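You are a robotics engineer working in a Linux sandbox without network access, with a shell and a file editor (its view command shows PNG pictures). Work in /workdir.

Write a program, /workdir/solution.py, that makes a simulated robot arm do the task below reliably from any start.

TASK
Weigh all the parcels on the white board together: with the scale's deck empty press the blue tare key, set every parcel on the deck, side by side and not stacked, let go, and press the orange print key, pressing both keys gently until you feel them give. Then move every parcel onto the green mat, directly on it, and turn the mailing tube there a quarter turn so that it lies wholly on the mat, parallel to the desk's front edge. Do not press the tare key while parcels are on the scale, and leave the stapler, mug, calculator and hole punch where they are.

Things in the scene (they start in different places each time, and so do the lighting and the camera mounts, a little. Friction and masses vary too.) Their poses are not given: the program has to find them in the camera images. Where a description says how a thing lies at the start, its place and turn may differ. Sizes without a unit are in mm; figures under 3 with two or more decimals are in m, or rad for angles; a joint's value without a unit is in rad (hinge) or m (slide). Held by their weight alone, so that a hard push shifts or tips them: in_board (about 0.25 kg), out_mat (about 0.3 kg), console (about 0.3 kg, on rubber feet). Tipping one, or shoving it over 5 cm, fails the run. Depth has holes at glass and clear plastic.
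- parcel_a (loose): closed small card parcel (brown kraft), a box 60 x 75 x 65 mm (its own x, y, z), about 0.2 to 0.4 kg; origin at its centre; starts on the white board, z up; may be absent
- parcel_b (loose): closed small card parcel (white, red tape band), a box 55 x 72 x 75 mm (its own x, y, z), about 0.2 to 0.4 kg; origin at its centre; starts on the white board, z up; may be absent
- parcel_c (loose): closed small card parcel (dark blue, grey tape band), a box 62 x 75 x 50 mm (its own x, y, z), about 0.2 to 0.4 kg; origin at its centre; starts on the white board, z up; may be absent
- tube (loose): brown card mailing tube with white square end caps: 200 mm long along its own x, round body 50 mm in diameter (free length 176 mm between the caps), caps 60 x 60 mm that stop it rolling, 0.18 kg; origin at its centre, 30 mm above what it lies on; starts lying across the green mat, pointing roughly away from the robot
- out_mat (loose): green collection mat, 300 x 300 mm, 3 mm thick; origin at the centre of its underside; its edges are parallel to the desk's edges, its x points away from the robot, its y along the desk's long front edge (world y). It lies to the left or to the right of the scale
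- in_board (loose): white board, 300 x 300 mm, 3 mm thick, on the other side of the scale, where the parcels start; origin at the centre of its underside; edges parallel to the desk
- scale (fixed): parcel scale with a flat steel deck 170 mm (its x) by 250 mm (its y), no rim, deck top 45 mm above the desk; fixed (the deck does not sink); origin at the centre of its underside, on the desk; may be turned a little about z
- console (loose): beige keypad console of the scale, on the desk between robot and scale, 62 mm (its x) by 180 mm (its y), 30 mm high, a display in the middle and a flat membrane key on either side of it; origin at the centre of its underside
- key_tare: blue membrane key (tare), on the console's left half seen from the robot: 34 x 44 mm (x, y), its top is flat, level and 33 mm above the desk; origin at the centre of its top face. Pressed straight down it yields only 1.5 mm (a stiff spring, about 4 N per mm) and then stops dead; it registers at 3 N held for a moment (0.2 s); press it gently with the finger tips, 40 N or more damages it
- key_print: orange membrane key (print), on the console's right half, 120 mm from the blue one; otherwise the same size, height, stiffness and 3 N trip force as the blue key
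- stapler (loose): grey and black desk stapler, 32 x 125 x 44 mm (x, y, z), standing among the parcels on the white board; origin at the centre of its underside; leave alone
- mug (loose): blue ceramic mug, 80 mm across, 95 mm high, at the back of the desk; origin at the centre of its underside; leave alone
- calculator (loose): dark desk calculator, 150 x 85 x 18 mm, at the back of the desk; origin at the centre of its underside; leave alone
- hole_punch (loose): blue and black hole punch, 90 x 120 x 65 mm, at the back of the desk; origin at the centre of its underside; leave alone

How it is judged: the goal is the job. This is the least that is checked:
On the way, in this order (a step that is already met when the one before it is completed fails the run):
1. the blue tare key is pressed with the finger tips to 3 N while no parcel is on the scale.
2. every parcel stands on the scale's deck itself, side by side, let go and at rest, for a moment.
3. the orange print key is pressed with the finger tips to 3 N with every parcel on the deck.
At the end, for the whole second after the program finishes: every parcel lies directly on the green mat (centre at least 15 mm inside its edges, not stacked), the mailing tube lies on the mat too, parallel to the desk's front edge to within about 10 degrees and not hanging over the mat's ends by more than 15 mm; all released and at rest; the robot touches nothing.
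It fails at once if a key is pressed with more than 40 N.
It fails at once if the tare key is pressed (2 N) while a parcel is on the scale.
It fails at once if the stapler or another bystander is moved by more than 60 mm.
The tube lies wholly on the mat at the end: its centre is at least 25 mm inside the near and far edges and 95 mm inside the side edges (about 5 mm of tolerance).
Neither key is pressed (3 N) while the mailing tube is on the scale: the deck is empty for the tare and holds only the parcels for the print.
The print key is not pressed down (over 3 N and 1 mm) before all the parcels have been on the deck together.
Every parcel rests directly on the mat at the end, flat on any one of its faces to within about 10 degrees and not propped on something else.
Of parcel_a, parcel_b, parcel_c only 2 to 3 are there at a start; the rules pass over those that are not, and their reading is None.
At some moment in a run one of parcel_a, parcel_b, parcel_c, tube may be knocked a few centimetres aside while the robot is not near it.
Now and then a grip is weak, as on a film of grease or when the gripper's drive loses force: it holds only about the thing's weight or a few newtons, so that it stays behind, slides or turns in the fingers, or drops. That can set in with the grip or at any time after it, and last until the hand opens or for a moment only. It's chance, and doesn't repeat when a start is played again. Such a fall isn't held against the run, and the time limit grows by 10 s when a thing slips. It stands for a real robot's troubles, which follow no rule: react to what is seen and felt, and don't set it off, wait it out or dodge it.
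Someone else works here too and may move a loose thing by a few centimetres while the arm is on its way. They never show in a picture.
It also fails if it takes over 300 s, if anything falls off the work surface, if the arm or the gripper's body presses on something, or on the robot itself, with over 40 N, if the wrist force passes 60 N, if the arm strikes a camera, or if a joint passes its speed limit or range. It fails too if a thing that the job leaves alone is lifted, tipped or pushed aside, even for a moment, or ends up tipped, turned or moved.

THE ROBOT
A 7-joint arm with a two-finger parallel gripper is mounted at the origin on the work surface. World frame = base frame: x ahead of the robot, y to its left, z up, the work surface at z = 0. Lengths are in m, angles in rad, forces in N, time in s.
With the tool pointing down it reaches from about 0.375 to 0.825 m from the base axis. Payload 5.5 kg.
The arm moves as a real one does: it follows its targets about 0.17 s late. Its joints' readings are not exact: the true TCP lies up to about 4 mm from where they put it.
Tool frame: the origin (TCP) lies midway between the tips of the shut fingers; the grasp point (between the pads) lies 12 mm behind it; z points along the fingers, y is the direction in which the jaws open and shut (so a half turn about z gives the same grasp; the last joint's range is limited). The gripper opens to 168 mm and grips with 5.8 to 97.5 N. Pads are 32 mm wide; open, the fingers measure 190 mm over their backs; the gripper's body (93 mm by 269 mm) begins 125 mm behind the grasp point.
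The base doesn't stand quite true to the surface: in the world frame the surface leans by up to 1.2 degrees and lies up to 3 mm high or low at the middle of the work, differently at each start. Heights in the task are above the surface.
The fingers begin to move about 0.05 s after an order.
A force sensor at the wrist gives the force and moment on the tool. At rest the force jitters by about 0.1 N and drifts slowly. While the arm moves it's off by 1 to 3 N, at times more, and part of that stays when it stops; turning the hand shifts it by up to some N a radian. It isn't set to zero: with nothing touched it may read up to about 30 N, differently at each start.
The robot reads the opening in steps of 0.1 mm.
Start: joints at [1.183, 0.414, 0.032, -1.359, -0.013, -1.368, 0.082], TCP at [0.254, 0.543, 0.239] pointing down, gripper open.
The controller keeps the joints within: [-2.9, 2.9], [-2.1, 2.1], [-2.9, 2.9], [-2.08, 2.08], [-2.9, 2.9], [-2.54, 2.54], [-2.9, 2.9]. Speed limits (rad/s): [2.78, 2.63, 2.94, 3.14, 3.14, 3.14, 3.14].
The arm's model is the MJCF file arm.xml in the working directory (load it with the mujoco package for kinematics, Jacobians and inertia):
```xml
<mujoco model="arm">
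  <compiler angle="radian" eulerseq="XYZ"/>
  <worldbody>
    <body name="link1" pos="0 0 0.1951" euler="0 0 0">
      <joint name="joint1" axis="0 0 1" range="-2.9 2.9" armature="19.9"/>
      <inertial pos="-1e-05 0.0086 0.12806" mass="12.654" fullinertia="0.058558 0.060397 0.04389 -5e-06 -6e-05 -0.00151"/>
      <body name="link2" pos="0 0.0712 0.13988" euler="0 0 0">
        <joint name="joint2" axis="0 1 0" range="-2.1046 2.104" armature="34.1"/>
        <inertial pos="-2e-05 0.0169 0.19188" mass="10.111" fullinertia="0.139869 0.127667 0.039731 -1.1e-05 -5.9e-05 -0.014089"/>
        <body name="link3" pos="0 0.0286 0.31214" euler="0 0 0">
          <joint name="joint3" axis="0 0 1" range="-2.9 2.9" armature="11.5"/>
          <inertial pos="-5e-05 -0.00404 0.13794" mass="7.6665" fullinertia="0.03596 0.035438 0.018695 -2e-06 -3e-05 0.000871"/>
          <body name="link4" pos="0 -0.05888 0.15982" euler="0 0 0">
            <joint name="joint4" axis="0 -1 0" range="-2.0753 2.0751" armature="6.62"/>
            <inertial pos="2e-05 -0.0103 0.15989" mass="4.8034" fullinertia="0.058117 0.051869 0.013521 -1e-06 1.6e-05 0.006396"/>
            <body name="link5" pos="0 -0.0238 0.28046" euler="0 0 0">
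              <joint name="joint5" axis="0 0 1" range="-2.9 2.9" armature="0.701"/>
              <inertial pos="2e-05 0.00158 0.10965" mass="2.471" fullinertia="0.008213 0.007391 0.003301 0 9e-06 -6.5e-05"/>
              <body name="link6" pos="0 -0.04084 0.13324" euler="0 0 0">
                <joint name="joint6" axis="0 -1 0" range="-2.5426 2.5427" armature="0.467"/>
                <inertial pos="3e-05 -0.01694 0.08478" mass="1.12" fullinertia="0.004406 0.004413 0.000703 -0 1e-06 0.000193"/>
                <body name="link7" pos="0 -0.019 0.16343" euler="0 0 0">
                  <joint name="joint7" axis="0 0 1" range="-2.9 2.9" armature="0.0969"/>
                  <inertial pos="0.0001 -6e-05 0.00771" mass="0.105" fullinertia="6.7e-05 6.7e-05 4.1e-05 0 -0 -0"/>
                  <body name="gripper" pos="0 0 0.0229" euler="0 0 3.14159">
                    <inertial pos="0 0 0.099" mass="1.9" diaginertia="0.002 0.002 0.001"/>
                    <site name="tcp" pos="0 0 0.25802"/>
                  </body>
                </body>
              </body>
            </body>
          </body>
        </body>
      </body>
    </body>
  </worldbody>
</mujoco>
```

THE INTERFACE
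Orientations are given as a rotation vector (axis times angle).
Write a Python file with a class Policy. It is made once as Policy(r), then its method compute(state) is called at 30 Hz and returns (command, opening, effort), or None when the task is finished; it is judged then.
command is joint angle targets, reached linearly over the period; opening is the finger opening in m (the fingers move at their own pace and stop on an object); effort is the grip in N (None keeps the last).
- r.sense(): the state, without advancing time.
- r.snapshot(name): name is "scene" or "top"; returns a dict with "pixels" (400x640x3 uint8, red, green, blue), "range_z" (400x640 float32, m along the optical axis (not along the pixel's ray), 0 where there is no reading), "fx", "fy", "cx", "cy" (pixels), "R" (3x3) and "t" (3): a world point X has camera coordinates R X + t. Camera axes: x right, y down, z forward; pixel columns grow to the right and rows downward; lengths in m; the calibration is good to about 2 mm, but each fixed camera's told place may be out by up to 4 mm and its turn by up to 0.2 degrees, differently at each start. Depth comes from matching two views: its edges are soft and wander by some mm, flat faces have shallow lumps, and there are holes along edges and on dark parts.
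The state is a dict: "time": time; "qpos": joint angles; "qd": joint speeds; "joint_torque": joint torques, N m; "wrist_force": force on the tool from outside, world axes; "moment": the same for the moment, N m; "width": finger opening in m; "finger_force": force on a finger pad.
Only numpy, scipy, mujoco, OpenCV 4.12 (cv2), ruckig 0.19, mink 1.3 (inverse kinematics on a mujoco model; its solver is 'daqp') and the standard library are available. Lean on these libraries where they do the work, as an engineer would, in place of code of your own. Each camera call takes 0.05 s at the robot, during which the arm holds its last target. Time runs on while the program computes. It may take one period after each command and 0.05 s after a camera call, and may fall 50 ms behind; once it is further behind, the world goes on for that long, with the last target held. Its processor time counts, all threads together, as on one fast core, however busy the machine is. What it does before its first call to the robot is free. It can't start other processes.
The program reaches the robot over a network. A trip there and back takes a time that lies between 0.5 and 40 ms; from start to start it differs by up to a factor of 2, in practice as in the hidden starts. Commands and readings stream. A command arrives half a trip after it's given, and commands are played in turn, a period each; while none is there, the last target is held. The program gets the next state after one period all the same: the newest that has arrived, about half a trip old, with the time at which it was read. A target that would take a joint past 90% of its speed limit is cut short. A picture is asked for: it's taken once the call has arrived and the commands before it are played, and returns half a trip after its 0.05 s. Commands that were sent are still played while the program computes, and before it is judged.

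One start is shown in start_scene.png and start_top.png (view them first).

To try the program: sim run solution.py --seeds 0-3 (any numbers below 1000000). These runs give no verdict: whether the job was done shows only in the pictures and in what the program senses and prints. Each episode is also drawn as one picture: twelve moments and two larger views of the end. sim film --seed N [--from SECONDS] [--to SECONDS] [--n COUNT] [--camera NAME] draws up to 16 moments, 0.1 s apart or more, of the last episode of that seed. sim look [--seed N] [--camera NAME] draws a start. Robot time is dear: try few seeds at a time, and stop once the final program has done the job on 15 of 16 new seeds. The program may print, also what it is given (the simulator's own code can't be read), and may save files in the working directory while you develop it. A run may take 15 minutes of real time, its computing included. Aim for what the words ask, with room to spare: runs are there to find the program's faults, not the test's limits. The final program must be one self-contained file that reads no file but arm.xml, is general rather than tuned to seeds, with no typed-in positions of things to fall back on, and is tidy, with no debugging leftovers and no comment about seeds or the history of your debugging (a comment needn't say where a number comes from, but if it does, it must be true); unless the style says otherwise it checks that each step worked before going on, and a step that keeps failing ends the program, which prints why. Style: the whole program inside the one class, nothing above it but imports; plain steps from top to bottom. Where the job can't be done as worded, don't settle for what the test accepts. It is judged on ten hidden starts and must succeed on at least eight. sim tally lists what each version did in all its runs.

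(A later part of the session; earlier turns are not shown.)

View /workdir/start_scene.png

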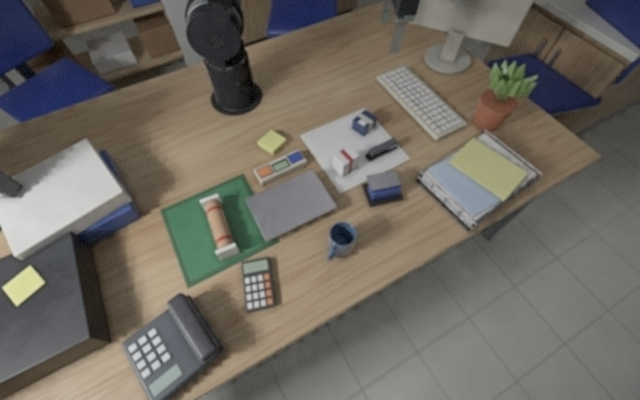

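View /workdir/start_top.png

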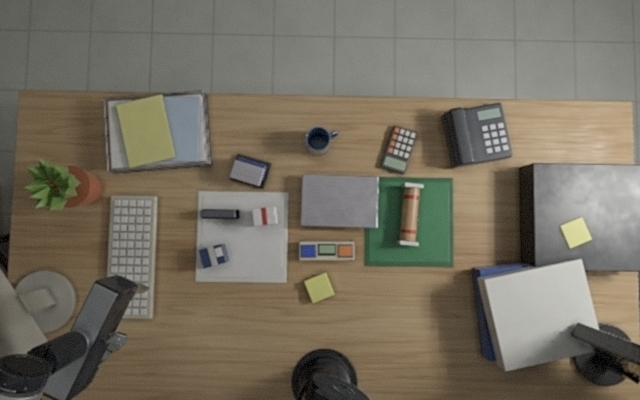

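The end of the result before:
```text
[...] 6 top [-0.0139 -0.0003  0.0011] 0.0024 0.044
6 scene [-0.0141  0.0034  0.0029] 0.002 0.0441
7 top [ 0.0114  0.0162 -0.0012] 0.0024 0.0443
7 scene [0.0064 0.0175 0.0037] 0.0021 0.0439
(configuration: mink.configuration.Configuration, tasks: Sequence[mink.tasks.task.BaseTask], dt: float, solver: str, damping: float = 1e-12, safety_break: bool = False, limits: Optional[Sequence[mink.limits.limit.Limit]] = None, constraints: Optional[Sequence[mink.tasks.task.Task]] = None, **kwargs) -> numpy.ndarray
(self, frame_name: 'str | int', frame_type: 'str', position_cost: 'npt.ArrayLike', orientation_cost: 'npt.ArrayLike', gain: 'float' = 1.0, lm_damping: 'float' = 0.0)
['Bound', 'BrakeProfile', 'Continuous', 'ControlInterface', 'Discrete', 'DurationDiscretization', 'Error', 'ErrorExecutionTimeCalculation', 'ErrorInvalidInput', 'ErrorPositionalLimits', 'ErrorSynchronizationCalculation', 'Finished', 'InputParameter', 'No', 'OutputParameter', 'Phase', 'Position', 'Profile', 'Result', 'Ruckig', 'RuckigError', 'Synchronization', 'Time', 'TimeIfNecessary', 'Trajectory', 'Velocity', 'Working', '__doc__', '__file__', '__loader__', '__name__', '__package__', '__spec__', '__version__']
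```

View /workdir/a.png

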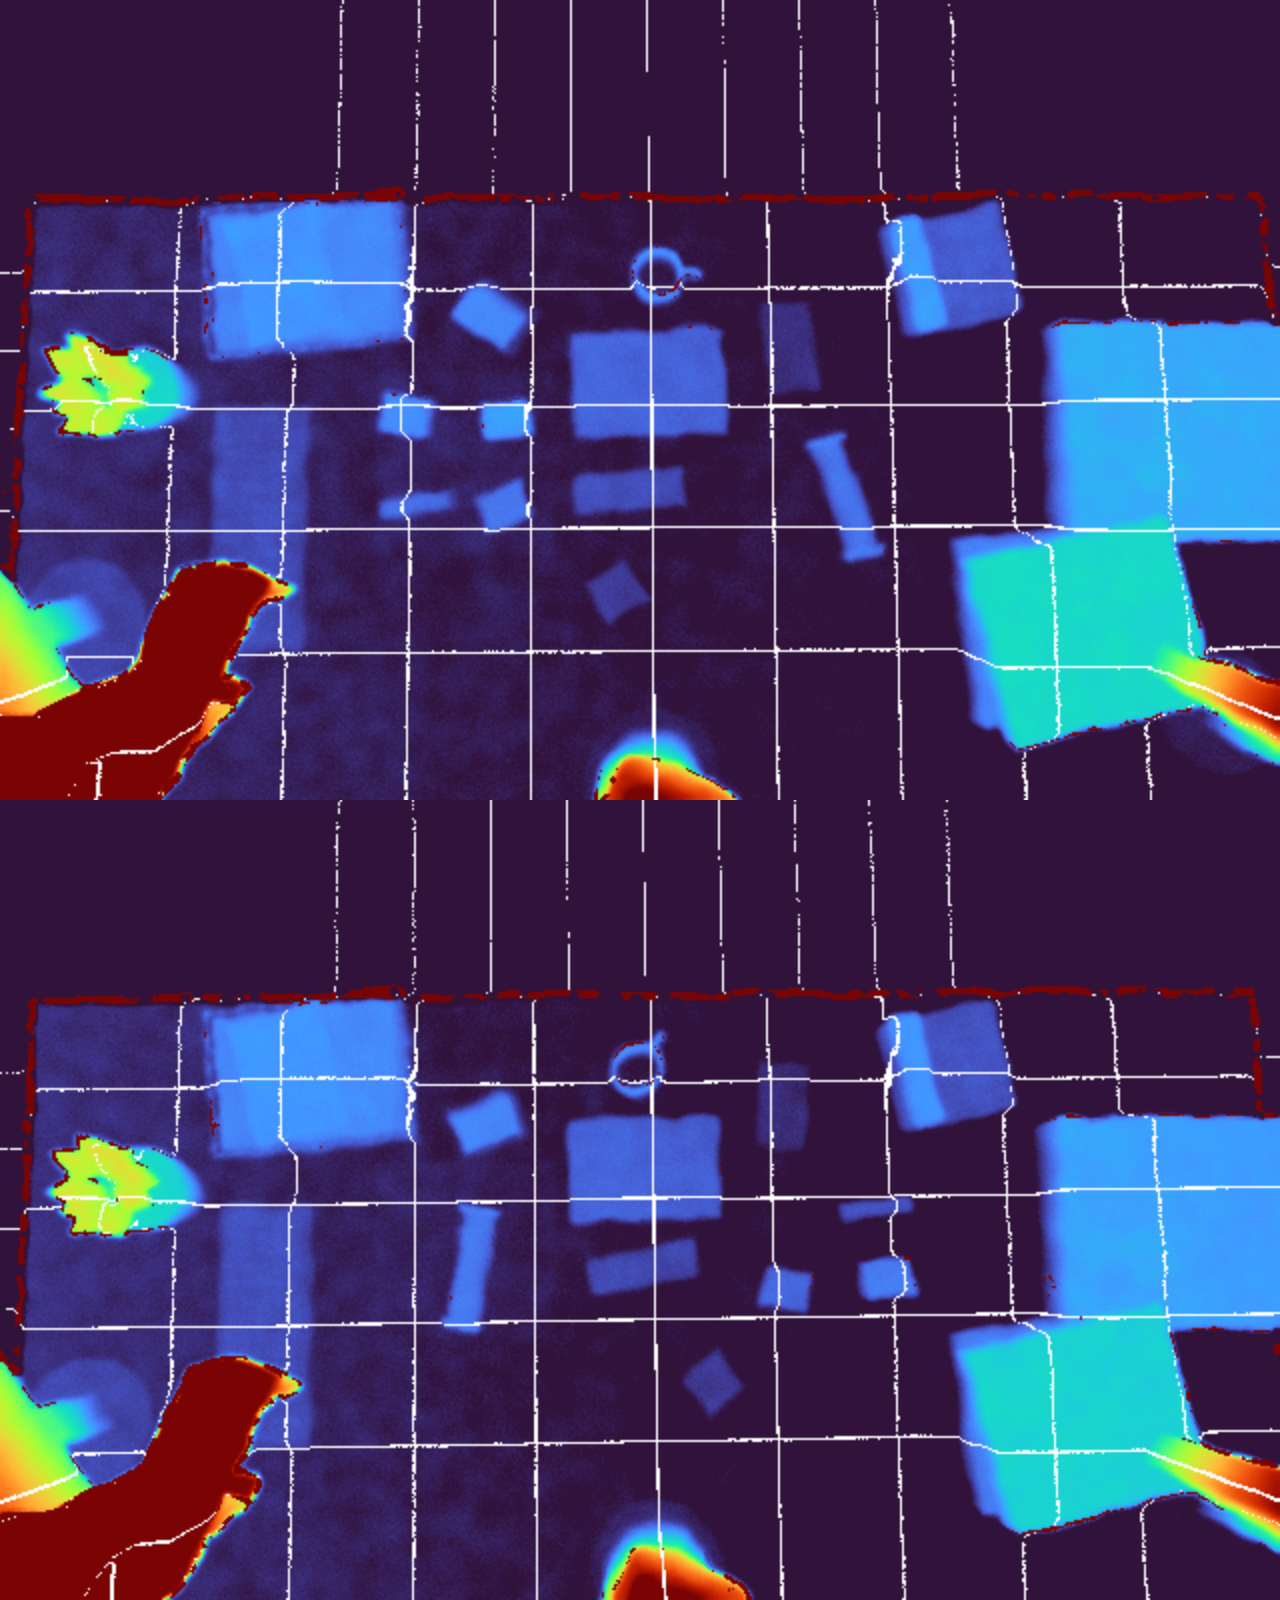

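```bash
cd /workdir; cat > solution.py <<'E'
from types import SimpleNamespace

import cv2
import mink
import mujoco
import numpy as np
import ruckig
from scipy.optimize import least_squares
from scipy.spatial.transform import Rotation


class Policy:
    """Tare the scale, weigh the parcels, print, and clear them onto the mat.

    The job is a generator (see job) that yields one command per period. All
    places are in the desk frame: the world frame, levelled to the desk's surface.
    A thing is a rectangle seen from above (xy, yaw, size) with a top and a base
    height. The hand's pose is (x, y, z, yaw of the jaws), always pointing down.
    """

    PERIOD = 1 / 30
    PARCELS = {"parcel_a": (0.060, 0.075, 0.065),
               "parcel_b": (0.055, 0.072, 0.075),
               "parcel_c": (0.062, 0.075, 0.050)}
    SHEET_TOP, DECK_TOP, KEY_TOP, TUBE_TOP = 0.003, 0.045, 0.033, 0.063
    KEY_SPACING = 0.120

    # Where things are set down, from the centre of the deck or of the mat.
    DECK_SLOTS = np.array([(0.036, 0.076), (0.036, -0.076), (-0.036, 0.0)])
    MAT_SLOTS = np.array([(-0.060, 0.096), (-0.060, -0.096), (-0.060, 0.0)])
    TUBE_SLOTS = np.array([(0.075, 0.0)])

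    REACH = (0.375, 0.825)
    PAD_WIDTH, FINGER_THICKNESS = 0.032, 0.012
    BODY_SIZE, BODY_HEIGHT = (0.269, 0.093), 0.137
    TRAVEL_HEIGHT = 0.205
    GRIP_FORCE, KEY_FORCE = 35.0, 7.0
    TRIES = 5

    # The map of the desk: rows run along x, columns along y. What is higher than
    # CEILING is the arm.
    CELL, MAP_CORNER, MAP_SHAPE, CEILING = 0.0025, np.array([0.2, -0.65]), (300, 520), 0.175

    class Failure(Exception):
        """A step that cannot be done; the text says why."""

    def __init__(self, r):
        self.r = r
        model = mujoco.MjModel.from_xml_path("arm.xml")
        self.arm = mink.Configuration(model)
        self.measured_arm = mink.Configuration(model)
        self.hand_task = mink.FrameTask("tcp", "site", position_cost=1.0, orientation_cost=0.5)
        self.posture_task = mink.PostureTask(model, cost=[0, 0, 0.01, 0, 0, 0, 0])
        self.posture_task.set_target(np.zeros(model.nq))
        self.joint_limits = [mink.ConfigurationLimit(model, min_distance_from_limits=0.02)]
        self.cells = self.MAP_CORNER + self.CELL * np.moveaxis(np.indices(self.MAP_SHAPE), 0, -1)
        self.things, self.keys = {}, {}
        self.steps = self.job()

    def compute(self, state):
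        self.state = state
        try:
            return next(self.steps, None)
        except self.Failure as why:
            print(f"Stopped at {state['time']:.1f} s: {why}")
            return None

    # ------------------------------------------------------------------ the job

    def job(self):
        self.survey()
        yield from self.wait(0.1)

    # ------------------------------------------------------------------- seeing

    def survey(self):
        """From the start pose: level the cameras to the desk and find everything."""
        clouds = {camera: self.capture(camera, 5) for camera in ("top", "scene")}
        frames = {camera: self.desk_frame(points) for camera, (points, _) in clouds.items()}
        self.to_desk = dict(frames)
        self.desk_turn = Rotation.concatenate([turn for turn, _ in frames.values()]).mean()
        self.desk_origin = np.mean([origin for _, origin in frames.values()], axis=0)

        # Each camera is a few mm out; make the two agree on where the deck is.
        decks = {camera: self.find_deck(self.top_view({camera: clouds[camera]})) for camera in clouds}
        middle = np.mean([deck.xy for deck in decks.values()], axis=0)
        for camera, (turn, origin) in frames.items():
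            self.to_desk[camera] = turn, origin + np.append(decks[camera].xy - middle, 0)

        view = self.top_view(clouds)
        self.deck = self.find_deck(view)
        self.mat = self.find_mat(view)
        board = self.find_board(view)
        self.keys = self.find_keys(view)
        if not (self.mat and board and self.keys):
            raise self.Failure("the mat, the board or the keys are not to be seen")

        tube = self.find_tube(view, self.covers(self.mat, 0.05))
        on_board = self.covers(board, 0.04)
        parcels = {name: self.find_parcel(view, name, on_board, upright=True) for name in self.PARCELS}
        parcels = {name: parcel for name, parcel in parcels.items() if parcel}
        if not tube or len(parcels) < 2:
            raise self.Failure(f"expected the tube and 2 or 3 parcels, but saw only {list(parcels)}")
        self.things = {"tube": tube, **parcels}
        self.parcel_names = list(parcels)

        self.clutter = np.where(view.known & ~self.covered(0.012), view.height, 0).astype(np.float32)
        self.bare_desk = cv2.dilate(self.clutter, np.ones((7, 7)))

    def look(self, whole=False):
        """Update the things that are in view and return their names."""
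        view = self.top_view({camera: self.capture(camera, 3) for camera in ("top", "scene")})
        self.keys = self.find_keys(view) or self.keys
        self.mat = self.find_mat(view) or self.mat

        unexplained = view.height > self.bare_desk + 0.015
        seen = set()
        for name in self.things:
            thing = self.find_tube(view, unexplained) if name == "tube" \
                else self.find_parcel(view, name, unexplained)
            if thing:
                self.things[name] = thing
                seen.add(name)
                unexplained &= ~self.covers(thing, 0.010 if name == "tube" else 0.003)
        for name in self.parcel_names:
            if whole and name not in seen and (thing := self.find_propped(view, name, unexplained)):
                self.things[name] = thing
                seen.add(name)

        update = view.known & ~self.covered(0.012)
        self.clutter[update] = view.height[update]
        return seen

    def capture(self, camera, count):
        """World points and colours of the upward-facing surfaces, averaged over some pictures."""
        shots = [self.r.snapshot(camera) for _ in range(count)]
        shot = shots[0]
        depths = np.stack([s["range_z"] for s in shots])
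        readings = (depths > 0).sum(axis=0)
        depth = depths.sum(axis=0) / np.maximum(readings, 1)
        rows, columns = np.indices(depth.shape)
        rays = np.dstack([(columns - shot["cx"]) / shot["fx"], (rows - shot["cy"]) / shot["fy"],
                          np.ones(depth.shape)])
        points = ((rays * depth[..., None] - shot["t"]) @ shot["R"]).astype(np.float32)
        if camera == "scene":
            self.scene_camera_xy = -(shot["t"] @ shot["R"])[:2]

        valid = (readings > 0).astype(np.float32)[..., None]
        smooth = cv2.GaussianBlur(points * valid, (0, 0), 0.9) \
            / (cv2.GaussianBlur(valid, (0, 0), 0.9)[..., None] + 1e-6)
        normals = np.cross(*np.gradient(smooth, axis=(0, 1)))
        upward = np.abs(normals[..., 2]) > 0.6 * np.linalg.norm(normals, axis=-1)
        arm = cv2.dilate(np.uint8((points[..., 2] > self.CEILING) & (readings > 0)), np.ones((7, 7)))
        keep = (readings > 0) & upward & (arm == 0) & (points[..., 2] > -0.04)
        return points[keep], np.mean([s["pixels"][keep] for s in shots], axis=0)

    def desk_frame(self, points):
        """The desk frame (turn, origin) as one camera sees it."""
        points = points[self.on_map(points[:, :2])].astype(float)
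        design = np.column_stack([points[:, :2], np.ones(len(points))])
        plane = np.zeros(3)
        for tolerance in (0.025, 0.015, 0.010, 0.007, 0.005, 0.005):
            near = np.abs(points[:, 2] - design @ plane) < tolerance
            plane = np.linalg.lstsq(design[near], points[near, 2], rcond=None)[0]
        return Rotation.from_rotvec([plane[1], -plane[0], 0]), np.array([0, 0, plane[2]])

    def top_view(self, clouds):
        """Height and colour of each map cell, and whether it was seen at all."""
        sums = np.zeros(self.MAP_SHAPE + (5,), np.float32)
        for camera, (points, colours) in clouds.items():
            turn, origin = self.to_desk[camera]
            points = (points - origin) @ turn.as_matrix()
            keep = self.on_map(points[:, :2])
            index = np.ravel_multi_index(self.cell_of(points[keep, :2]), self.MAP_SHAPE)
            for layer, values in enumerate([None, points[keep, 2], *colours[keep].T]):
                sums[..., layer] += np.bincount(index, values, sums[..., 0].size).reshape(self.MAP_SHAPE)
        sums = cv2.GaussianBlur(sums, (0, 0), 0.9)
        means = sums / (sums[..., :1] + 1e-6)
        brightness = means[..., 2:].sum(axis=-1) + 1e-6
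        red, green, blue = np.moveaxis(means[..., 2:], -1, 0) / brightness
        return SimpleNamespace(known=sums[..., 0] > 0.09, height=means[..., 1],
                               brightness=brightness, red=red, green=green, blue=blue)

    def find_deck(self, view):
        level = np.abs(view.height - self.DECK_TOP) < 0.008
        deck = self.find_rectangle(view, level, (0.170, 0.250), np.radians([-15, -7, 0, 7, 15]))
        if not deck:
            raise self.Failure("the scale is not to be seen")
        deck.top = self.DECK_TOP
        return deck

    def find_mat(self, view):
        return self.find_sheet(view, view.green > np.maximum(view.red, view.blue) + 0.05)

    def find_board(self, view):
        return self.find_sheet(view, (np.abs(view.red - view.blue) < 0.06) & (np.abs(view.green - 1 / 3) < 0.03))

    def find_sheet(self, view, coloured):
        bare = SimpleNamespace(known=view.known & (view.height < 0.012))
        sheet = self.find_rectangle(bare, coloured, (0.300, 0.300), [0.0])
        if sheet:
            sheet.top = self.SHEET_TOP
        return sheet

    def find_keys(self, view):
        """The centres of both keys, or None unless both are in plain view."""
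        level = view.known & (np.abs(view.height - self.KEY_TOP) < 0.008)
        keys = {}
        for name, coloured in (("tare", view.blue > view.red + 0.2), ("print", view.red > view.blue + 0.25)):
            _, _, stats, centres = cv2.connectedComponentsWithStats(np.uint8(level & coloured))
            areas = stats[1:, cv2.CC_STAT_AREA] * self.CELL ** 2 / (0.034 * 0.044)
            keys[name] = self.MAP_CORNER + self.CELL * centres[1:, ::-1][(areas > 0.6) & (areas < 1.5)]
        for tare_xy in keys["tare"]:
            for print_xy in keys["print"]:
                if abs(np.linalg.norm(tare_xy - print_xy) - self.KEY_SPACING) < 0.008:
                    return {"tare": tare_xy, "print": print_xy}
        return None

    def find_tube(self, view, region):
        """Only the upper part of the round body shows in the view, so it looks narrower."""
        level = region & (np.abs(view.height - (self.TUBE_TOP - 0.009)) < 0.012) & (view.red > view.blue - 0.03)
        tube = self.find_rectangle(view, level, (0.042, 0.200), np.radians(np.arange(0, 180, 6)), 0.6)
        if tube:
            tube.size, tube.top, tube.base, tube.flat = np.array([0.060, 0.200]), self.TUBE_TOP, self.SHEET_TOP, True
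        return tube

    def find_parcel(self, view, name, region, upright=False):
        """The parcel lying on any of its faces, at desk level or on the deck."""
        sides = self.PARCELS[name]
        region = region & view.known & (view.height > 0.035)
        region &= self.coloured_like(view, name, region)
        matches = []
        for base in (self.SHEET_TOP,) if upright else (self.SHEET_TOP, self.DECK_TOP):
            for up in (2,) if upright else range(3):
                level = region & (np.abs(view.height - base - sides[up]) < 0.008)
                parcel = self.find_rectangle(view, level, np.delete(sides, up), np.radians(np.arange(0, 180, 12)))
                if parcel:
                    middle = self.covers(parcel, -0.008) & view.known
                    design = np.column_stack([self.cells[middle] - parcel.xy, np.ones(middle.sum())])
                    *slope, top = np.linalg.lstsq(design, view.height[middle], rcond=None)[0]
                    parcel.base, parcel.top = base, base + sides[up]
                    parcel.flat = np.hypot(*slope) < np.radians(8)
                    parcel.score -= 20 * abs(top - parcel.top)
                    matches.append(parcel)
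        return max(matches, key=lambda parcel: parcel.score, default=None)

    def find_propped(self, view, name, region):
        """The outline of a parcel that leans or lies on something."""
        region = region & view.known
        region &= self.coloured_like(view, name, region)
        solid = cv2.morphologyEx(np.uint8(region), cv2.MORPH_OPEN, np.ones((5, 5)))
        solid = cv2.morphologyEx(solid, cv2.MORPH_CLOSE, np.ones((5, 5)))
        count, labels, stats, _ = cv2.connectedComponentsWithStats(solid)
        if count < 2 or stats[1:, cv2.CC_STAT_AREA].max() * self.CELL ** 2 < 0.0018:
            return None
        blob = (labels == 1 + stats[1:, cv2.CC_STAT_AREA].argmax()) & region
        centre, size, angle = cv2.minAreaRect(np.float32(self.cells[blob]))
        top = float(np.median(view.height[blob]))
        return SimpleNamespace(xy=np.array(centre), yaw=np.radians(angle), flat=False, top=top,
                               size=np.maximum(np.array(size) + 0.004, min(self.PARCELS[name])),
                               base=max(top - max(self.PARCELS[name]), 0))

    def coloured_like(self, view, name, region):
        """Cells among whose neighbours the parcel's tint prevails: kraft, neutral or blue."""
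        weight = np.float32(region)
        yellow = cv2.blur(weight * (view.green - view.blue), (15, 15)) / (cv2.blur(weight, (15, 15)) + 1e-6)
        yellow -= self.tint
        low, high = {"parcel_a": (0.035, 1), "parcel_b": (-0.025, 0.035), "parcel_c": (-1, -0.025)}[name]
        return (yellow > low) & (yellow < high)

    def find_rectangle(self, view, marked, size, yaws, least_score=0.45):
        """The rectangle of this size that best covers the marked cells, or None."""
        size = np.array(size)
        marked = marked & view.known
        if marked.sum() * self.CELL ** 2 < least_score * size.prod():
            return None
        radius = int((np.linalg.norm(size) / 2 + 0.015) / self.CELL)
        left, upper, width, height = cv2.boundingRect(np.uint8(marked))
        window = np.s_[max(upper - radius, 0):upper + height + radius, max(left - radius, 0):left + width + radius]
        cells, known, marked = self.cells[window], view.known[window], np.float32(marked[window])
        votes = 2 * marked - known
        offsets = self.CELL * (np.moveaxis(np.indices((2 * radius + 1,) * 2), 0, -1) - radius)

        best = SimpleNamespace(score=-1)
        for yaw in yaws:
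            outside = self.outside(offsets, np.zeros(2), yaw, size)
            face, rim = np.float32(outside < 0), np.float32((outside > 0.003) & (outside < 0.013))
            score = cv2.filter2D(votes, -1, face / face.sum(), borderType=cv2.BORDER_CONSTANT) \
                - cv2.filter2D(marked, -1, rim / rim.sum(), borderType=cv2.BORDER_CONSTANT)
            if score.max() > best.score:
                best = SimpleNamespace(score=score.max(), xy=cells.reshape(-1, 2)[score.argmax()], yaw=yaw, size=size)
        if best.score < least_score:
            return None

        edge = known & (np.abs(self.outside(cells, best.xy, best.yaw, size)) < 0.022)

        def misfit(pose):
            return 0.5 - 0.5 * np.tanh(self.outside(cells[edge], pose[:2], pose[2], size) / 0.005) - marked[edge]

        pose = least_squares(misfit, [*best.xy, best.yaw], x_scale=[0.003, 0.003, 0.05], ftol=1e-4).x
        best.xy, best.yaw = pose[:2], pose[2]
        return best

    # ----------------------------------------------------------------- geometry

    @staticmethod
    def axes(yaw):
        """The two unit axes, as rows, of a frame turned by yaw."""
        return np.array([[np.cos(yaw), np.sin(yaw)], [-np.sin(yaw), np.cos(yaw)]])

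    def outside(self, points, xy, yaw, size):
        """How far points lie outside a rectangle (negative inside)."""
        beyond = np.abs((points - xy) @ self.axes(yaw).T) - np.asarray(size) / 2
        return np.maximum(beyond[..., 0], beyond[..., 1])

    def covers(self, thing, margin):
        return self.outside(self.cells, thing.xy, thing.yaw, thing.size) < margin

    def covered(self, margin):
        return np.any([self.covers(thing, margin) for thing in self.things.values()], axis=0)

    def on_map(self, xy):
        return np.all((xy > self.cells[0, 0]) & (xy < self.cells[-1, -1]), axis=-1)

    def cell_of(self, xy):
        index = np.rint((xy - self.MAP_CORNER) / self.CELL).astype(int)
        return tuple(np.moveaxis(np.clip(index, 0, np.array(self.MAP_SHAPE) - 1), -1, 0))
E
cat > off.py <<'E'
import pickle,numpy as np,cv2,time,sys
from solution import Policy
np.set_printoptions(precision=4,suppress=True)
class R:
    def __init__(s,d): s.d=d; s.i=0
    def snapshot(s,n): s.i+=1; return s.d[n][s.i%len(s.d[n])]
def draw(p,view):
    col=np.dstack([view.blue,view.green,view.red])*view.brightness[...,None]
    h=cv2.applyColorMap(np.clip(view.height/.13*255,0,255).astype(np.uint8),cv2.COLORMAP_TURBO)
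    out=[]
    for im in (col.astype(np.uint8),h):
        im[~view.known]=0
        im=cv2.resize(im,None,fx=2,fy=2,interpolation=cv2.INTER_NEAREST)
        px=lambda q:np.rint(((q-p.MAP_CORNER)/p.CELL*2+.5)[...,::-1]).astype(np.int32)
        for t in [*p.things.values(),p.deck,p.mat]:
            c=t.xy+(np.array([[1,1],[1,-1],[-1,-1],[-1,1]])*t.size/2)@p.axes(t.yaw)
            cv2.polylines(im,[px(c)],True,(255,0,255),1)
        for k in p.keys.values(): cv2.circle(im,tuple(px(k)),3,(255,255,255),-1)
        out.append(im[::-1,::-1][60:540,80:960])
    return np.hstack(out)
if __name__=='__main__':
  ims=[]
  for i in range(8):
    d=pickle.load(open(f'data/s{i}.pkl','rb')); p=Policy(R(d)); p.tint=0; p.state=d['st']
    t=time.process_time(); p.survey(); t1=time.process_time(); seen=p.look(True); print(i,seen,'cpu',t1-t,time.process_time()-t1)
    print(' deck',p.deck.xy,round(p.deck.yaw,3),p.deck.score,'mat',p.mat.xy,round(p.mat.yaw,3),p.mat.score,p.keys, p.to_desk['top'][1])
    cl={c:p.capture(c,3) for c in ('top','scene')}
    vs=[p.top_view(cl)]+[p.top_view({c:cl[c]}) for c in cl]
    v=vs[0]; b=p.find_board(v); k=p.covers(b,-.02)&v.known&(v.height<.01); print(' board tint',np.median((v.green-v.blue)[k]),np.median((v.red-v.blue)[k]),b.score)
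    for n,t in p.things.items():
        s=f' {n} {t.xy} {np.degrees(t.yaw):.0f} {t.size} top {t.top:.3f} sc {t.score:.2f} {t.flat} y {np.mean((v.green-v.blue)[p.covers(t,-.004)&v.known]):.3f} |'
        for w in vs[1:]:
            reg=w.height>p.bare_desk+.015
            u=p.find_tube(w,reg) if n=='tube' else p.find_parcel(w,n,reg)
            s+=f' {np.round((u.xy-t.xy)*1000,1)} {(np.degrees(u.yaw-t.yaw)+90)%180-90:.1f} sc {u.score:.2f} h{u.top:.3f}|' if u else ' NONE |'
        print(s)
    if i in (0,6): ims+=[draw(p,vs[0]),draw(p,vs[2])]
  cv2.imwrite('a.png',np.vstack(ims))
E
OMP_NUM_THREADS=1 OPENBLAS_NUM_THREADS=1 python off.py
```

View /workdir/a.png

```text
Traceback (most recent call last):
  File "/workdir/off.py", line 25, in <module>
    t=time.process_time(); p.survey(); t1=time.process_time(); seen=p.look(True); print(i,seen,'cpu',t1-t,time.process_time()-t1)
                           ~~~~~~~~^^
  File "/workdir/solution.py", line 96, in survey
    raise self.Failure("the mat, the board or the keys are not to be seen")
solution.Policy.Failure: the mat, the board or the keys are not to be seen
```

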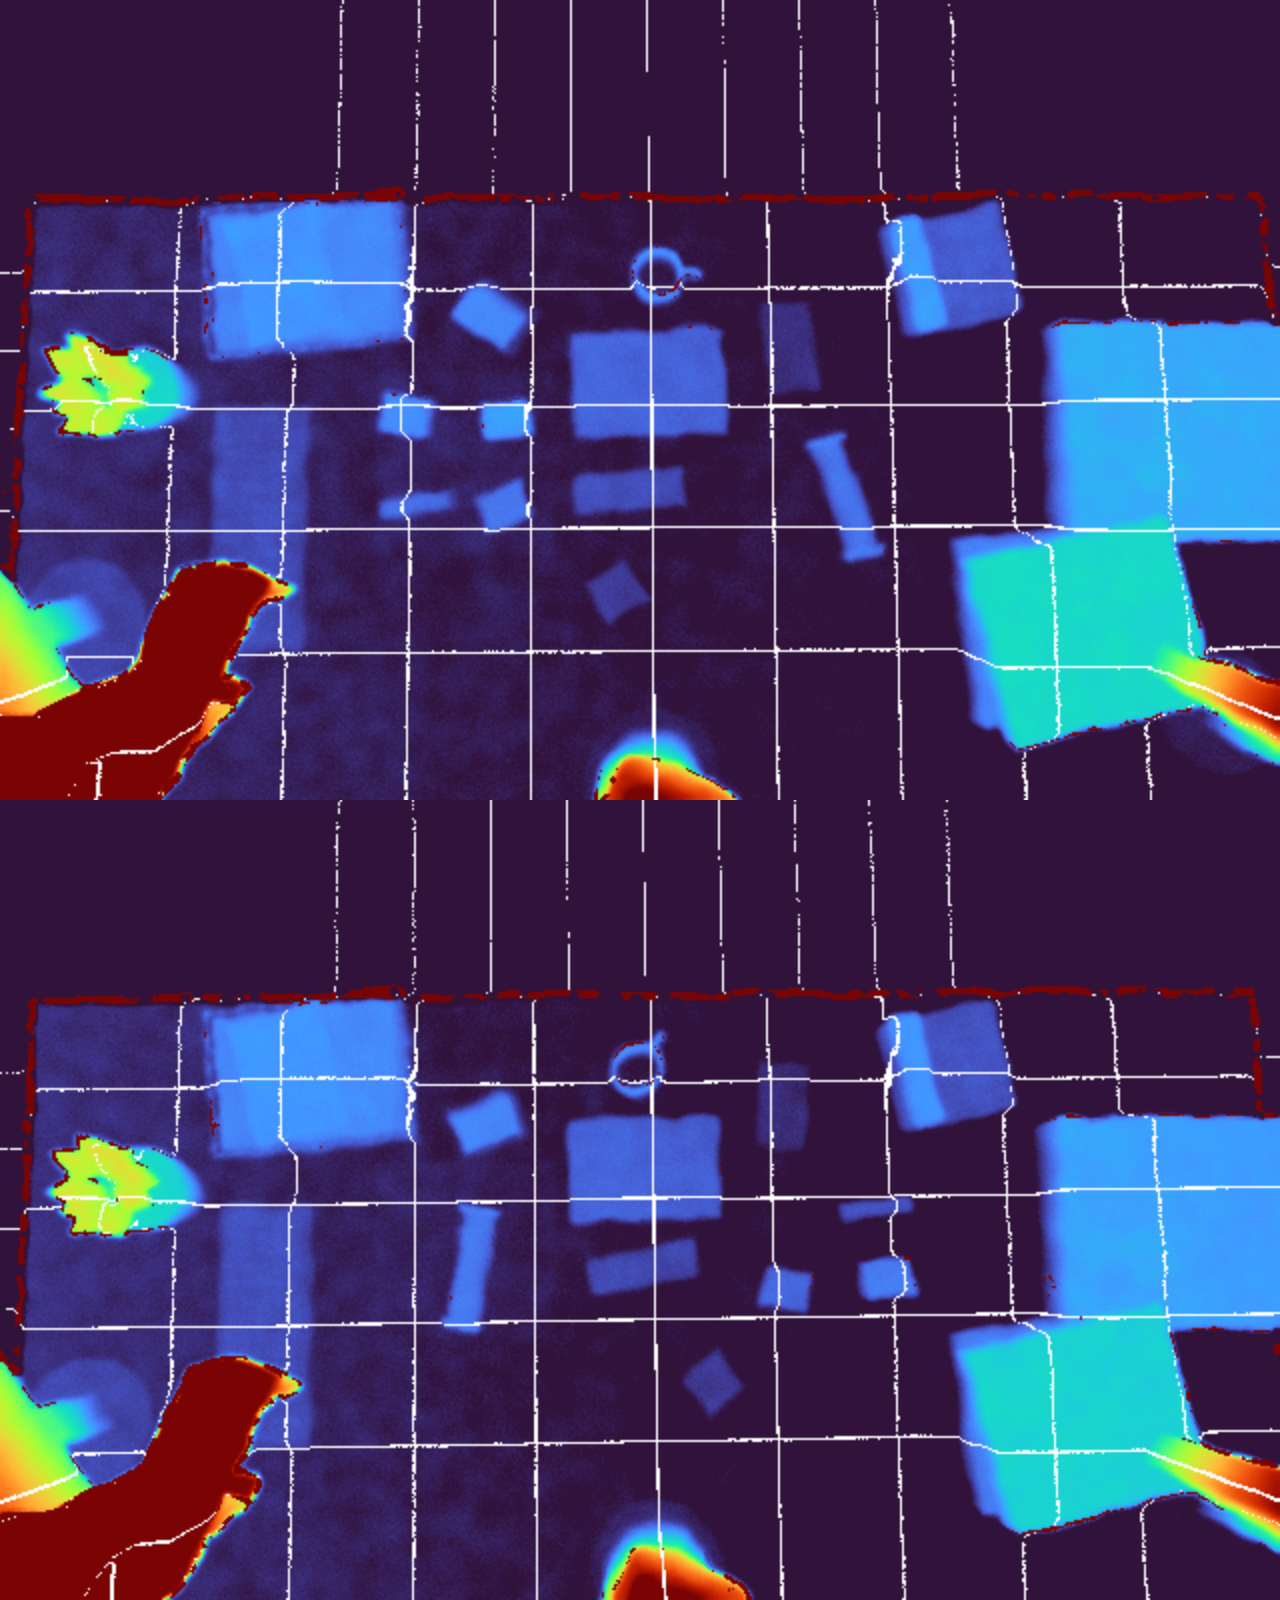

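```bash
cd /workdir; cat > dbg.py <<'E'
from off import *
ims=[]
for i in range(8):
    d=pickle.load(open(f'data/s{i}.pkl','rb')); p=Policy(R(d)); p.tint=0; p.state=d['st']
    try:p.survey()
    except Exception as e: print(e)
    cl={c:p.capture(c,3) for c in ('top','scene')}
    v=p.top_view(cl); print(bool(p.mat),bool(p.find_board(v)),p.keys)
    level = v.known & (np.abs(v.height - p.KEY_TOP) < 0.008)&(abs(p.cells[...,1])<.2)&(p.cells[...,0]<.6)
    print([(t,round((level&(v.blue>v.red+t)).sum()/239,2),round((level&(v.red>v.blue+t)).sum()/239,2)) for t in (.1,.15,.2,.25,.3)])
    if i==0:
        p.keys=p.keys or {}
        ims=[draw(p,v),draw(p,p.top_view({'scene':cl['scene']}))]
cv2.imwrite('a.png',np.vstack(ims))
E
python dbg.py
```

View /workdir/a.png

```text
the mat, the board or the keys are not to be seen
True True None
[(0.1, np.float64(1.02), np.float64(1.41)), (0.15, np.float64(0.78), np.float64(0.95)), (0.2, np.float64(0.52), np.float64(0.42)), (0.25, np.float64(0.19), np.float64(0.0)), (0.3, np.float64(0.0), np.float64(0.0))]
the mat, the board or the keys are not to be seen
True True None
[(0.1, np.float64(1.03), np.float64(1.52)), (0.15, np.float64(0.77), np.float64(0.92)), (0.2, np.float64(0.57), np.float64(0.42)), (0.25, np.float64(0.27), np.float64(0.0)), (0.3, np.float64(0.0), np.float64(0.0))]
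the mat, the board or the keys are not to be seen
True True None
[(0.1, np.float64(1.05), np.float64(1.49)), (0.15, np.float64(0.82), np.float64(0.99)), (0.2, np.float64(0.58), np.float64(0.47)), (0.25, np.float64(0.3), np.float64(0.01)), (0.3, np.float64(0.0), np.float64(0.0))]
the mat, the board or the keys are not to be seen
True True None
[(0.1, np.float64(1.06), np.float64(1.52)), (0.15, np.float64(0.8), np.float64(0.92)), (0.2, np.float64(0.58), np.float64(0.53)), (0.25, np.float64(0.28), np.float64(0.0)), (0.3, np.float64(0.0), np.float64(0.0))]
the mat, the board or the keys are not to be seen
True True None
[(0.1, np.float64(1.02), np.float64(1.42)), (0.15, np.float64(0.77), np.float64(0.95)), (0.2, np.float64(0.52), np.float64(0.44)), (0.25, np.float64(0.18), np.float64(0.01)), (0.3, np.float64(0.0), np.float64(0.0))]
the mat, the board or the keys are not to be seen
True True None
[(0.1, np.float64(1.07), np.float64(1.67)), (0.15, np.float64(0.85), np.float64(0.92)), (0.2, np.float64(0.63), np.float64(0.41)), (0.25, np.float64(0.37), np.float64(0.0)), (0.3, np.float64(0.0), np.float64(0.0))]
the mat, the board or the keys are not to be seen
True True None
[(0.1, np.float64(0.97), np.float64(1.45)), (0.15, np.float64(0.67), np.float64(0.94)), (0.2, np.float64(0.33), np.float64(0.33)), (0.25, np.float64(0.0), np.float64(0.0)), (0.3, np.float64(0.0), np.float64(0.0))]
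the mat, the board or the keys are not to be seen
True True None
[(0.1, np.float64(1.06), np.float64(1.48)), (0.15, np.float64(0.8), np.float64(0.95)), (0.2, np.float64(0.57), np.float64(0.41)), (0.25, np.float64(0.26), np.float64(0.0)), (0.3, np.float64(0.0), np.float64(0.0))]
```

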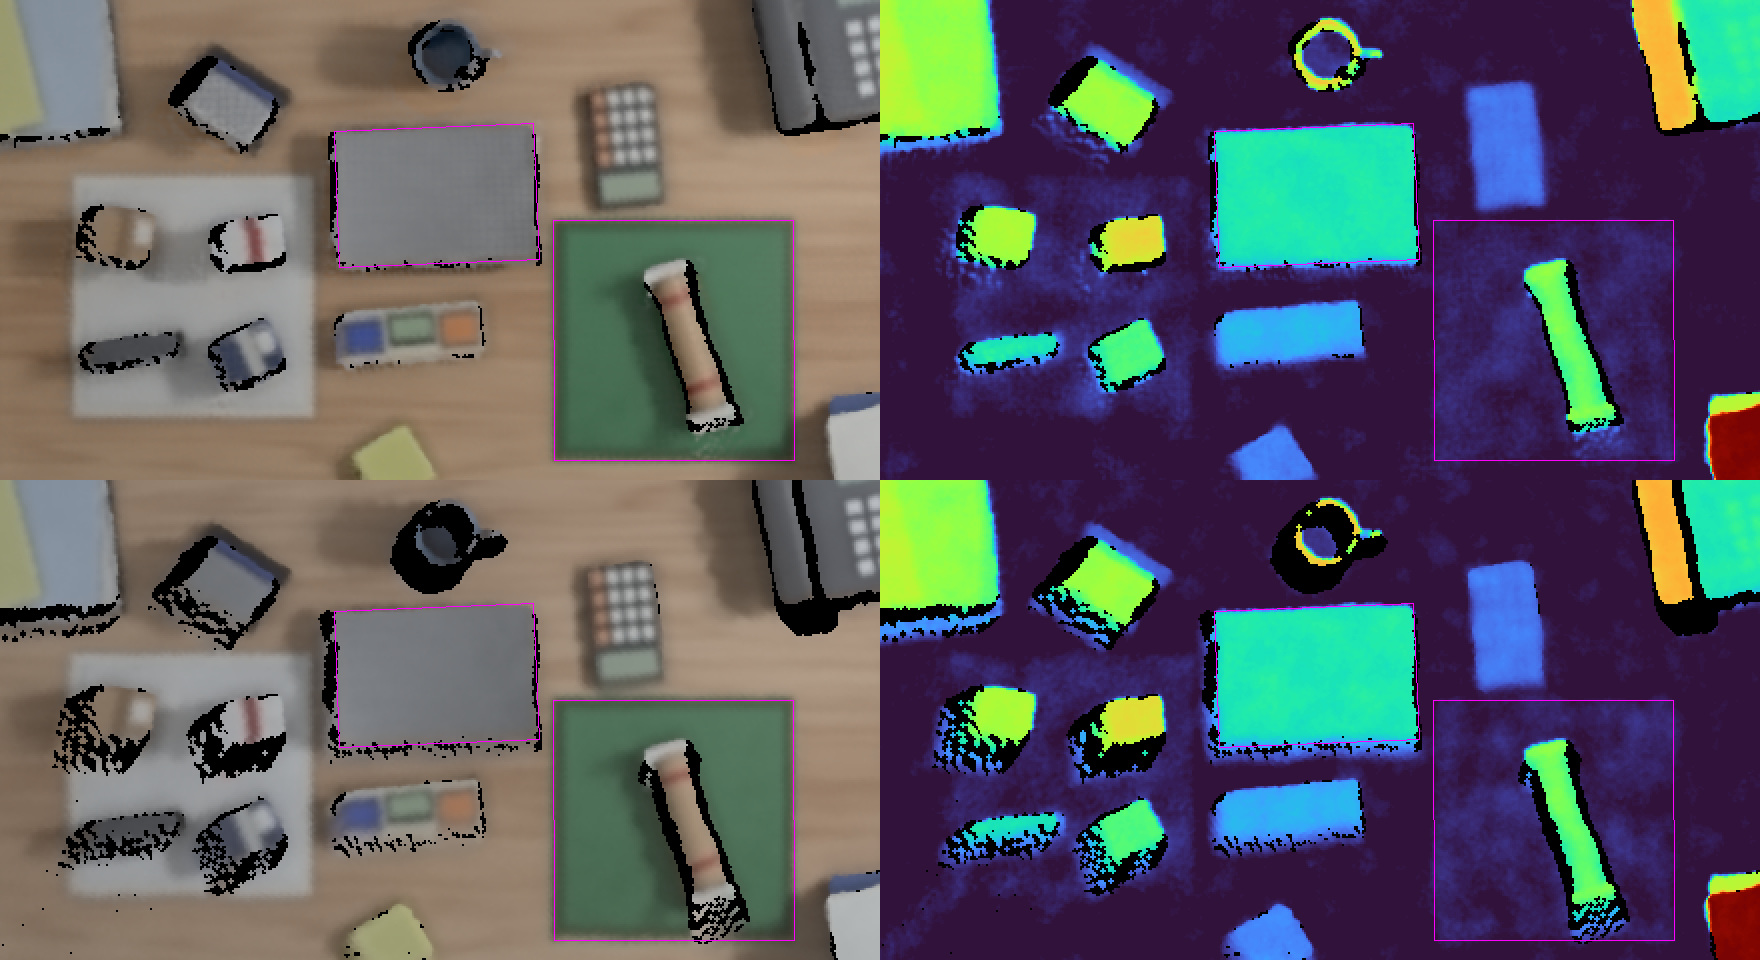

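```bash
cd /workdir; python - <<'E'
s=open('solution.py').read()
s=s.replace('view.blue > view.red + 0.2)','view.blue > view.red + 0.10)').replace('view.red > view.blue + 0.25','view.red > view.blue + 0.15')
s=s.replace('(areas > 0.6) & (areas < 1.5)','(areas > 0.55) & (areas < 1.6)')
s=s.replace('''        upward = np.abs(normals[..., 2]) > 0.6 * np.linalg.norm(normals, axis=-1)
''','''        normals /= np.linalg.norm(normals, axis=-1, keepdims=True) + 1e-12
        facing = np.abs(np.sum(normals * (rays @ shot["R"]), axis=-1)) / np.linalg.norm(rays, axis=-1)
        upward = (np.abs(normals[..., 2]) > 0.6) & (facing > 0.45)    # soft edges are seen edge-on
''')
open('solution.py','w').write(s)
E
OMP_NUM_THREADS=1 OPENBLAS_NUM_THREADS=1 python off.py
```

View /workdir/a.png

```text
0 {'parcel_a', 'tube', 'parcel_b'} cpu 1.856333166 1.104201137
 deck [0.6283 0.003 ] 0.036 0.95356554 mat [ 0.4475 -0.2937] -0.003 0.7567262 {'tare': array([0.4503, 0.0944]), 'print': array([ 0.4611, -0.0255])} [0.0087 0.0015 0.0026]
 board tint 0.00191468 0.0013678968 0.70921004
 tube [ 0.4477 -0.3117] 108 [0.06 0.2 ] top 0.063 sc 0.94 True y 0.052 | [-6.6  0.9] 0.2 sc 0.81 h0.063| [ 3.3 -2.2] 0.2 sc 0.86 h0.063|
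 parcel_a [0.5769 0.4002] 105 [0.06  0.075] top 0.068 sc 0.67 True y 0.057 | [-1.3  4. ] 77.8 sc 0.63 h0.068| NONE |
 parcel_b [0.5726 0.2316] 7 [0.055 0.072] top 0.078 sc 0.85 True y 0.002 | [-4.4 -0. ] 2.4 sc 0.63 h0.078| [ 1.7 -0.1] 0.4 sc 0.67 h0.078|
1 {'parcel_a', 'tube', 'parcel_b'} cpu 1.6035364339999996 0.9820217490000003
 deck [ 0.6176 -0.0053] 0.018 0.9609528 mat [ 0.5212 -0.3033] 0.003 0.71153164 {'tare': array([0.4534, 0.0989]), 'print': array([ 0.4524, -0.0209])} [0.0014 0.0046 0.0085]
 board tint 0.0042231083 0.0036144853 0.70496434
 tube [ 0.4958 -0.3119] 79 [0.06 0.2 ] top 0.063 sc 0.89 True y 0.055 | [-6.7  1.3] -0.8 sc 0.81 h0.063| [2.3 0.2] 0.3 sc 0.84 h0.063|
 parcel_a [0.4346 0.2308] 79 [0.06  0.075] top 0.068 sc 0.74 True y 0.062 | [-0.1  3.6] -86.2 sc 0.73 h0.068| NONE |
 parcel_b [0.5647 0.2232] 19 [0.055 0.072] top 0.078 sc 0.84 True y 0.005 | [-2.  -1.2] -1.3 sc 0.70 h0.078| [ 0.6 -0.1] -0.2 sc 0.60 h0.078|
Traceback (most recent call last):
  File "/workdir/off.py", line 25, in <module>
    t=time.process_time(); p.survey(); t1=time.process_time(); seen=p.look(True); print(i,seen,'cpu',t1-t,time.process_time()-t1)
                           ~~~~~~~~^^
  File "/workdir/solution.py", line 103, in survey
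    raise self.Failure(f"expected the tube and 2 or 3 parcels, but saw only {list(parcels)}")
solution.Policy.Failure: expected the tube and 2 or 3 parcels, but saw only ['parcel_b']
```

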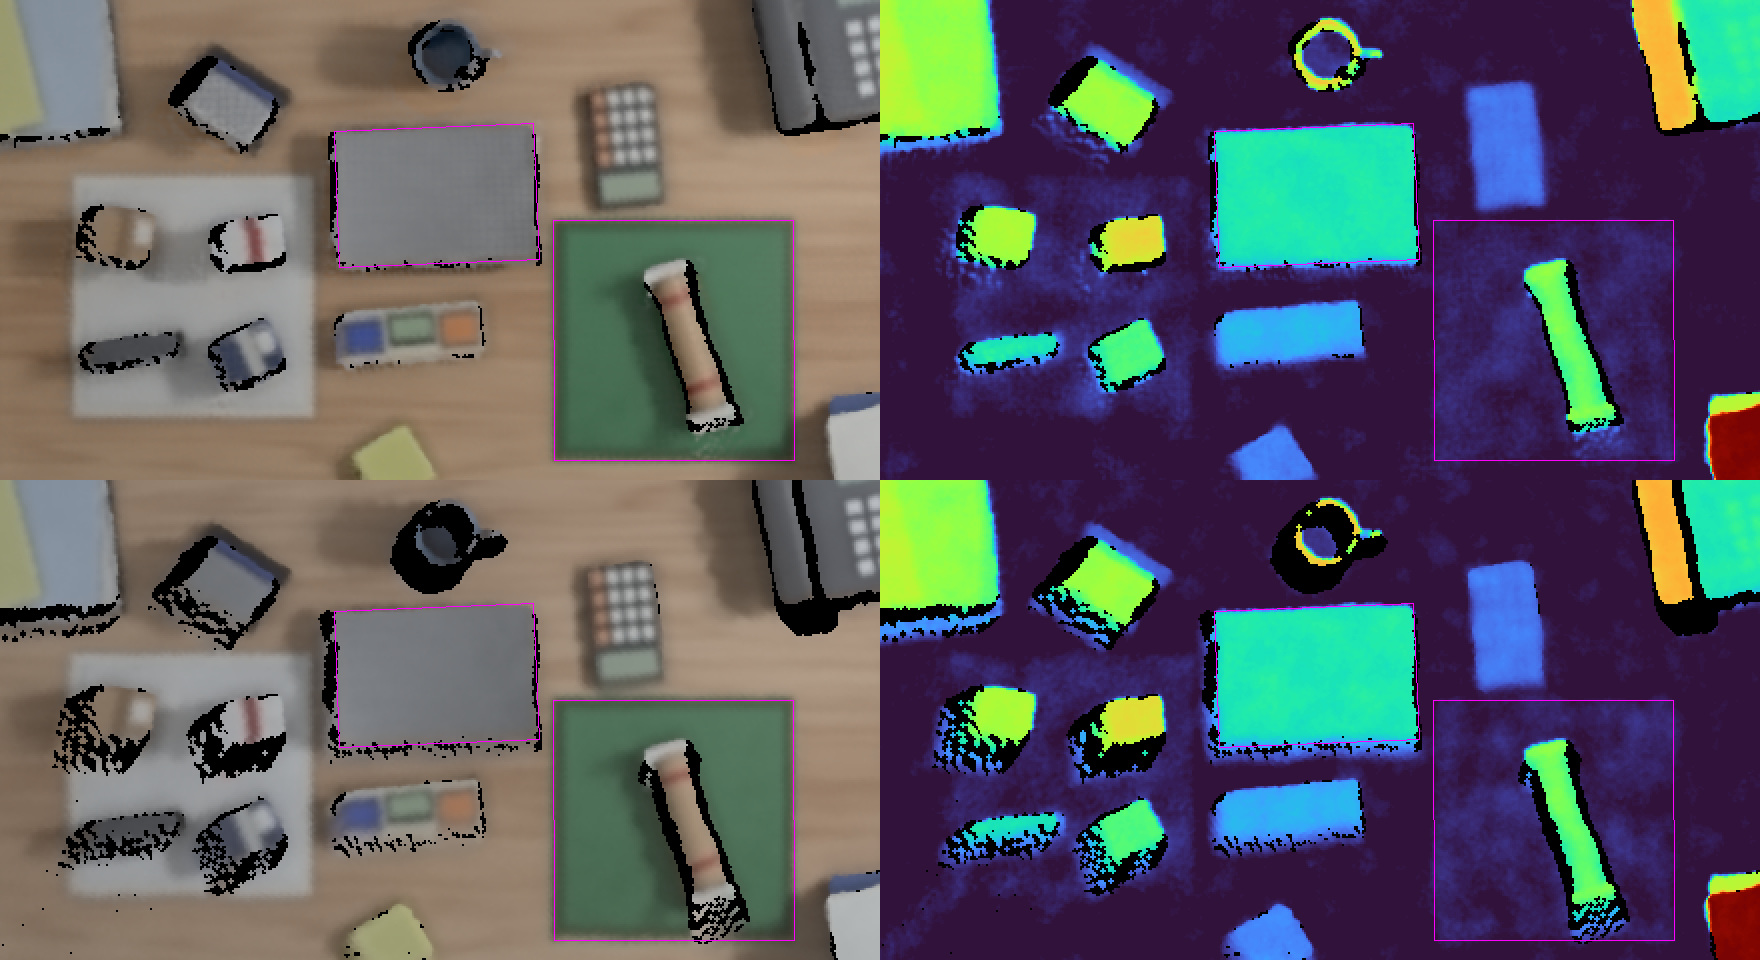

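```bash
cd /workdir; rm a.png; python - <<'E'
s=open('solution.py').read()
a=s.index('        # Each camera is a few mm out'); b=s.index('        view = self.top_view(clouds)\n')
s=s[:a]+'''        # Each camera is a few mm out; make the two agree on where the mat and the board are.
        anchors = {}
        for camera, cloud in clouds.items():
            view = self.top_view({camera: cloud})
            mat, board = self.find_mat(view), self.find_board(view)
            if not (mat and board):
                raise self.Failure(f"the {camera} camera does not see the mat and the board")
            anchors[camera] = (mat.xy + board.xy) / 2
        middle = np.mean(list(anchors.values()), axis=0)
        for camera, (turn, origin) in frames.items():
            self.to_desk[camera] = turn, origin + np.append(anchors[camera] - middle, 0)

'''+s[b:]
s=s.replace('''        region &= self.coloured_like(view, name, region)
        matches = []''','''        centres = self.coloured_like(view, name, region)
        region &= cv2.dilate(np.uint8(centres), np.ones((31, 31))) > 0
        matches = []''')
s=s.replace("np.radians(np.arange(0, 180, 12)))","np.radians(np.arange(0, 180, 12)), centres=centres)")
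s=s.replace("least_score=0.45):","least_score=0.45, centres=None):")
s=s.replace('''            if score.max() > best.score:''','''            if centres is not None:
                score *= centres[window]
            if score.max() > best.score:''')
s=s.replace("(15, 15)","(23, 23)").replace("return (yellow > low) & (yellow < high)","return region & (yellow > low) & (yellow < high)")
s=s.replace('''"parcel_a": (0.035, 1), "parcel_b": (-0.025, 0.035), "parcel_c": (-1, -0.025)''','''"parcel_a": (0.028, 1), "parcel_b": (-0.018, 0.028), "parcel_c": (-1, -0.018)''')
open('solution.py','w').write(s)
E
OMP_NUM_THREADS=1 OPENBLAS_NUM_THREADS=1 python off.py
```

View /workdir/a.png

```text
Traceback (most recent call last):
  File "/workdir/off.py", line 25, in <module>
    t=time.process_time(); p.survey(); t1=time.process_time(); seen=p.look(True); print(i,seen,'cpu',t1-t,time.process_time()-t1)
                           ~~~~~~~~^^
  File "/workdir/solution.py", line 90, in survey
    raise self.Failure(f"the {camera} camera does not see the mat and the board")
solution.Policy.Failure: the scene camera does not see the mat and the board
```

```text
The path /workdir/a.png does not exist. Please provide a valid path.
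```

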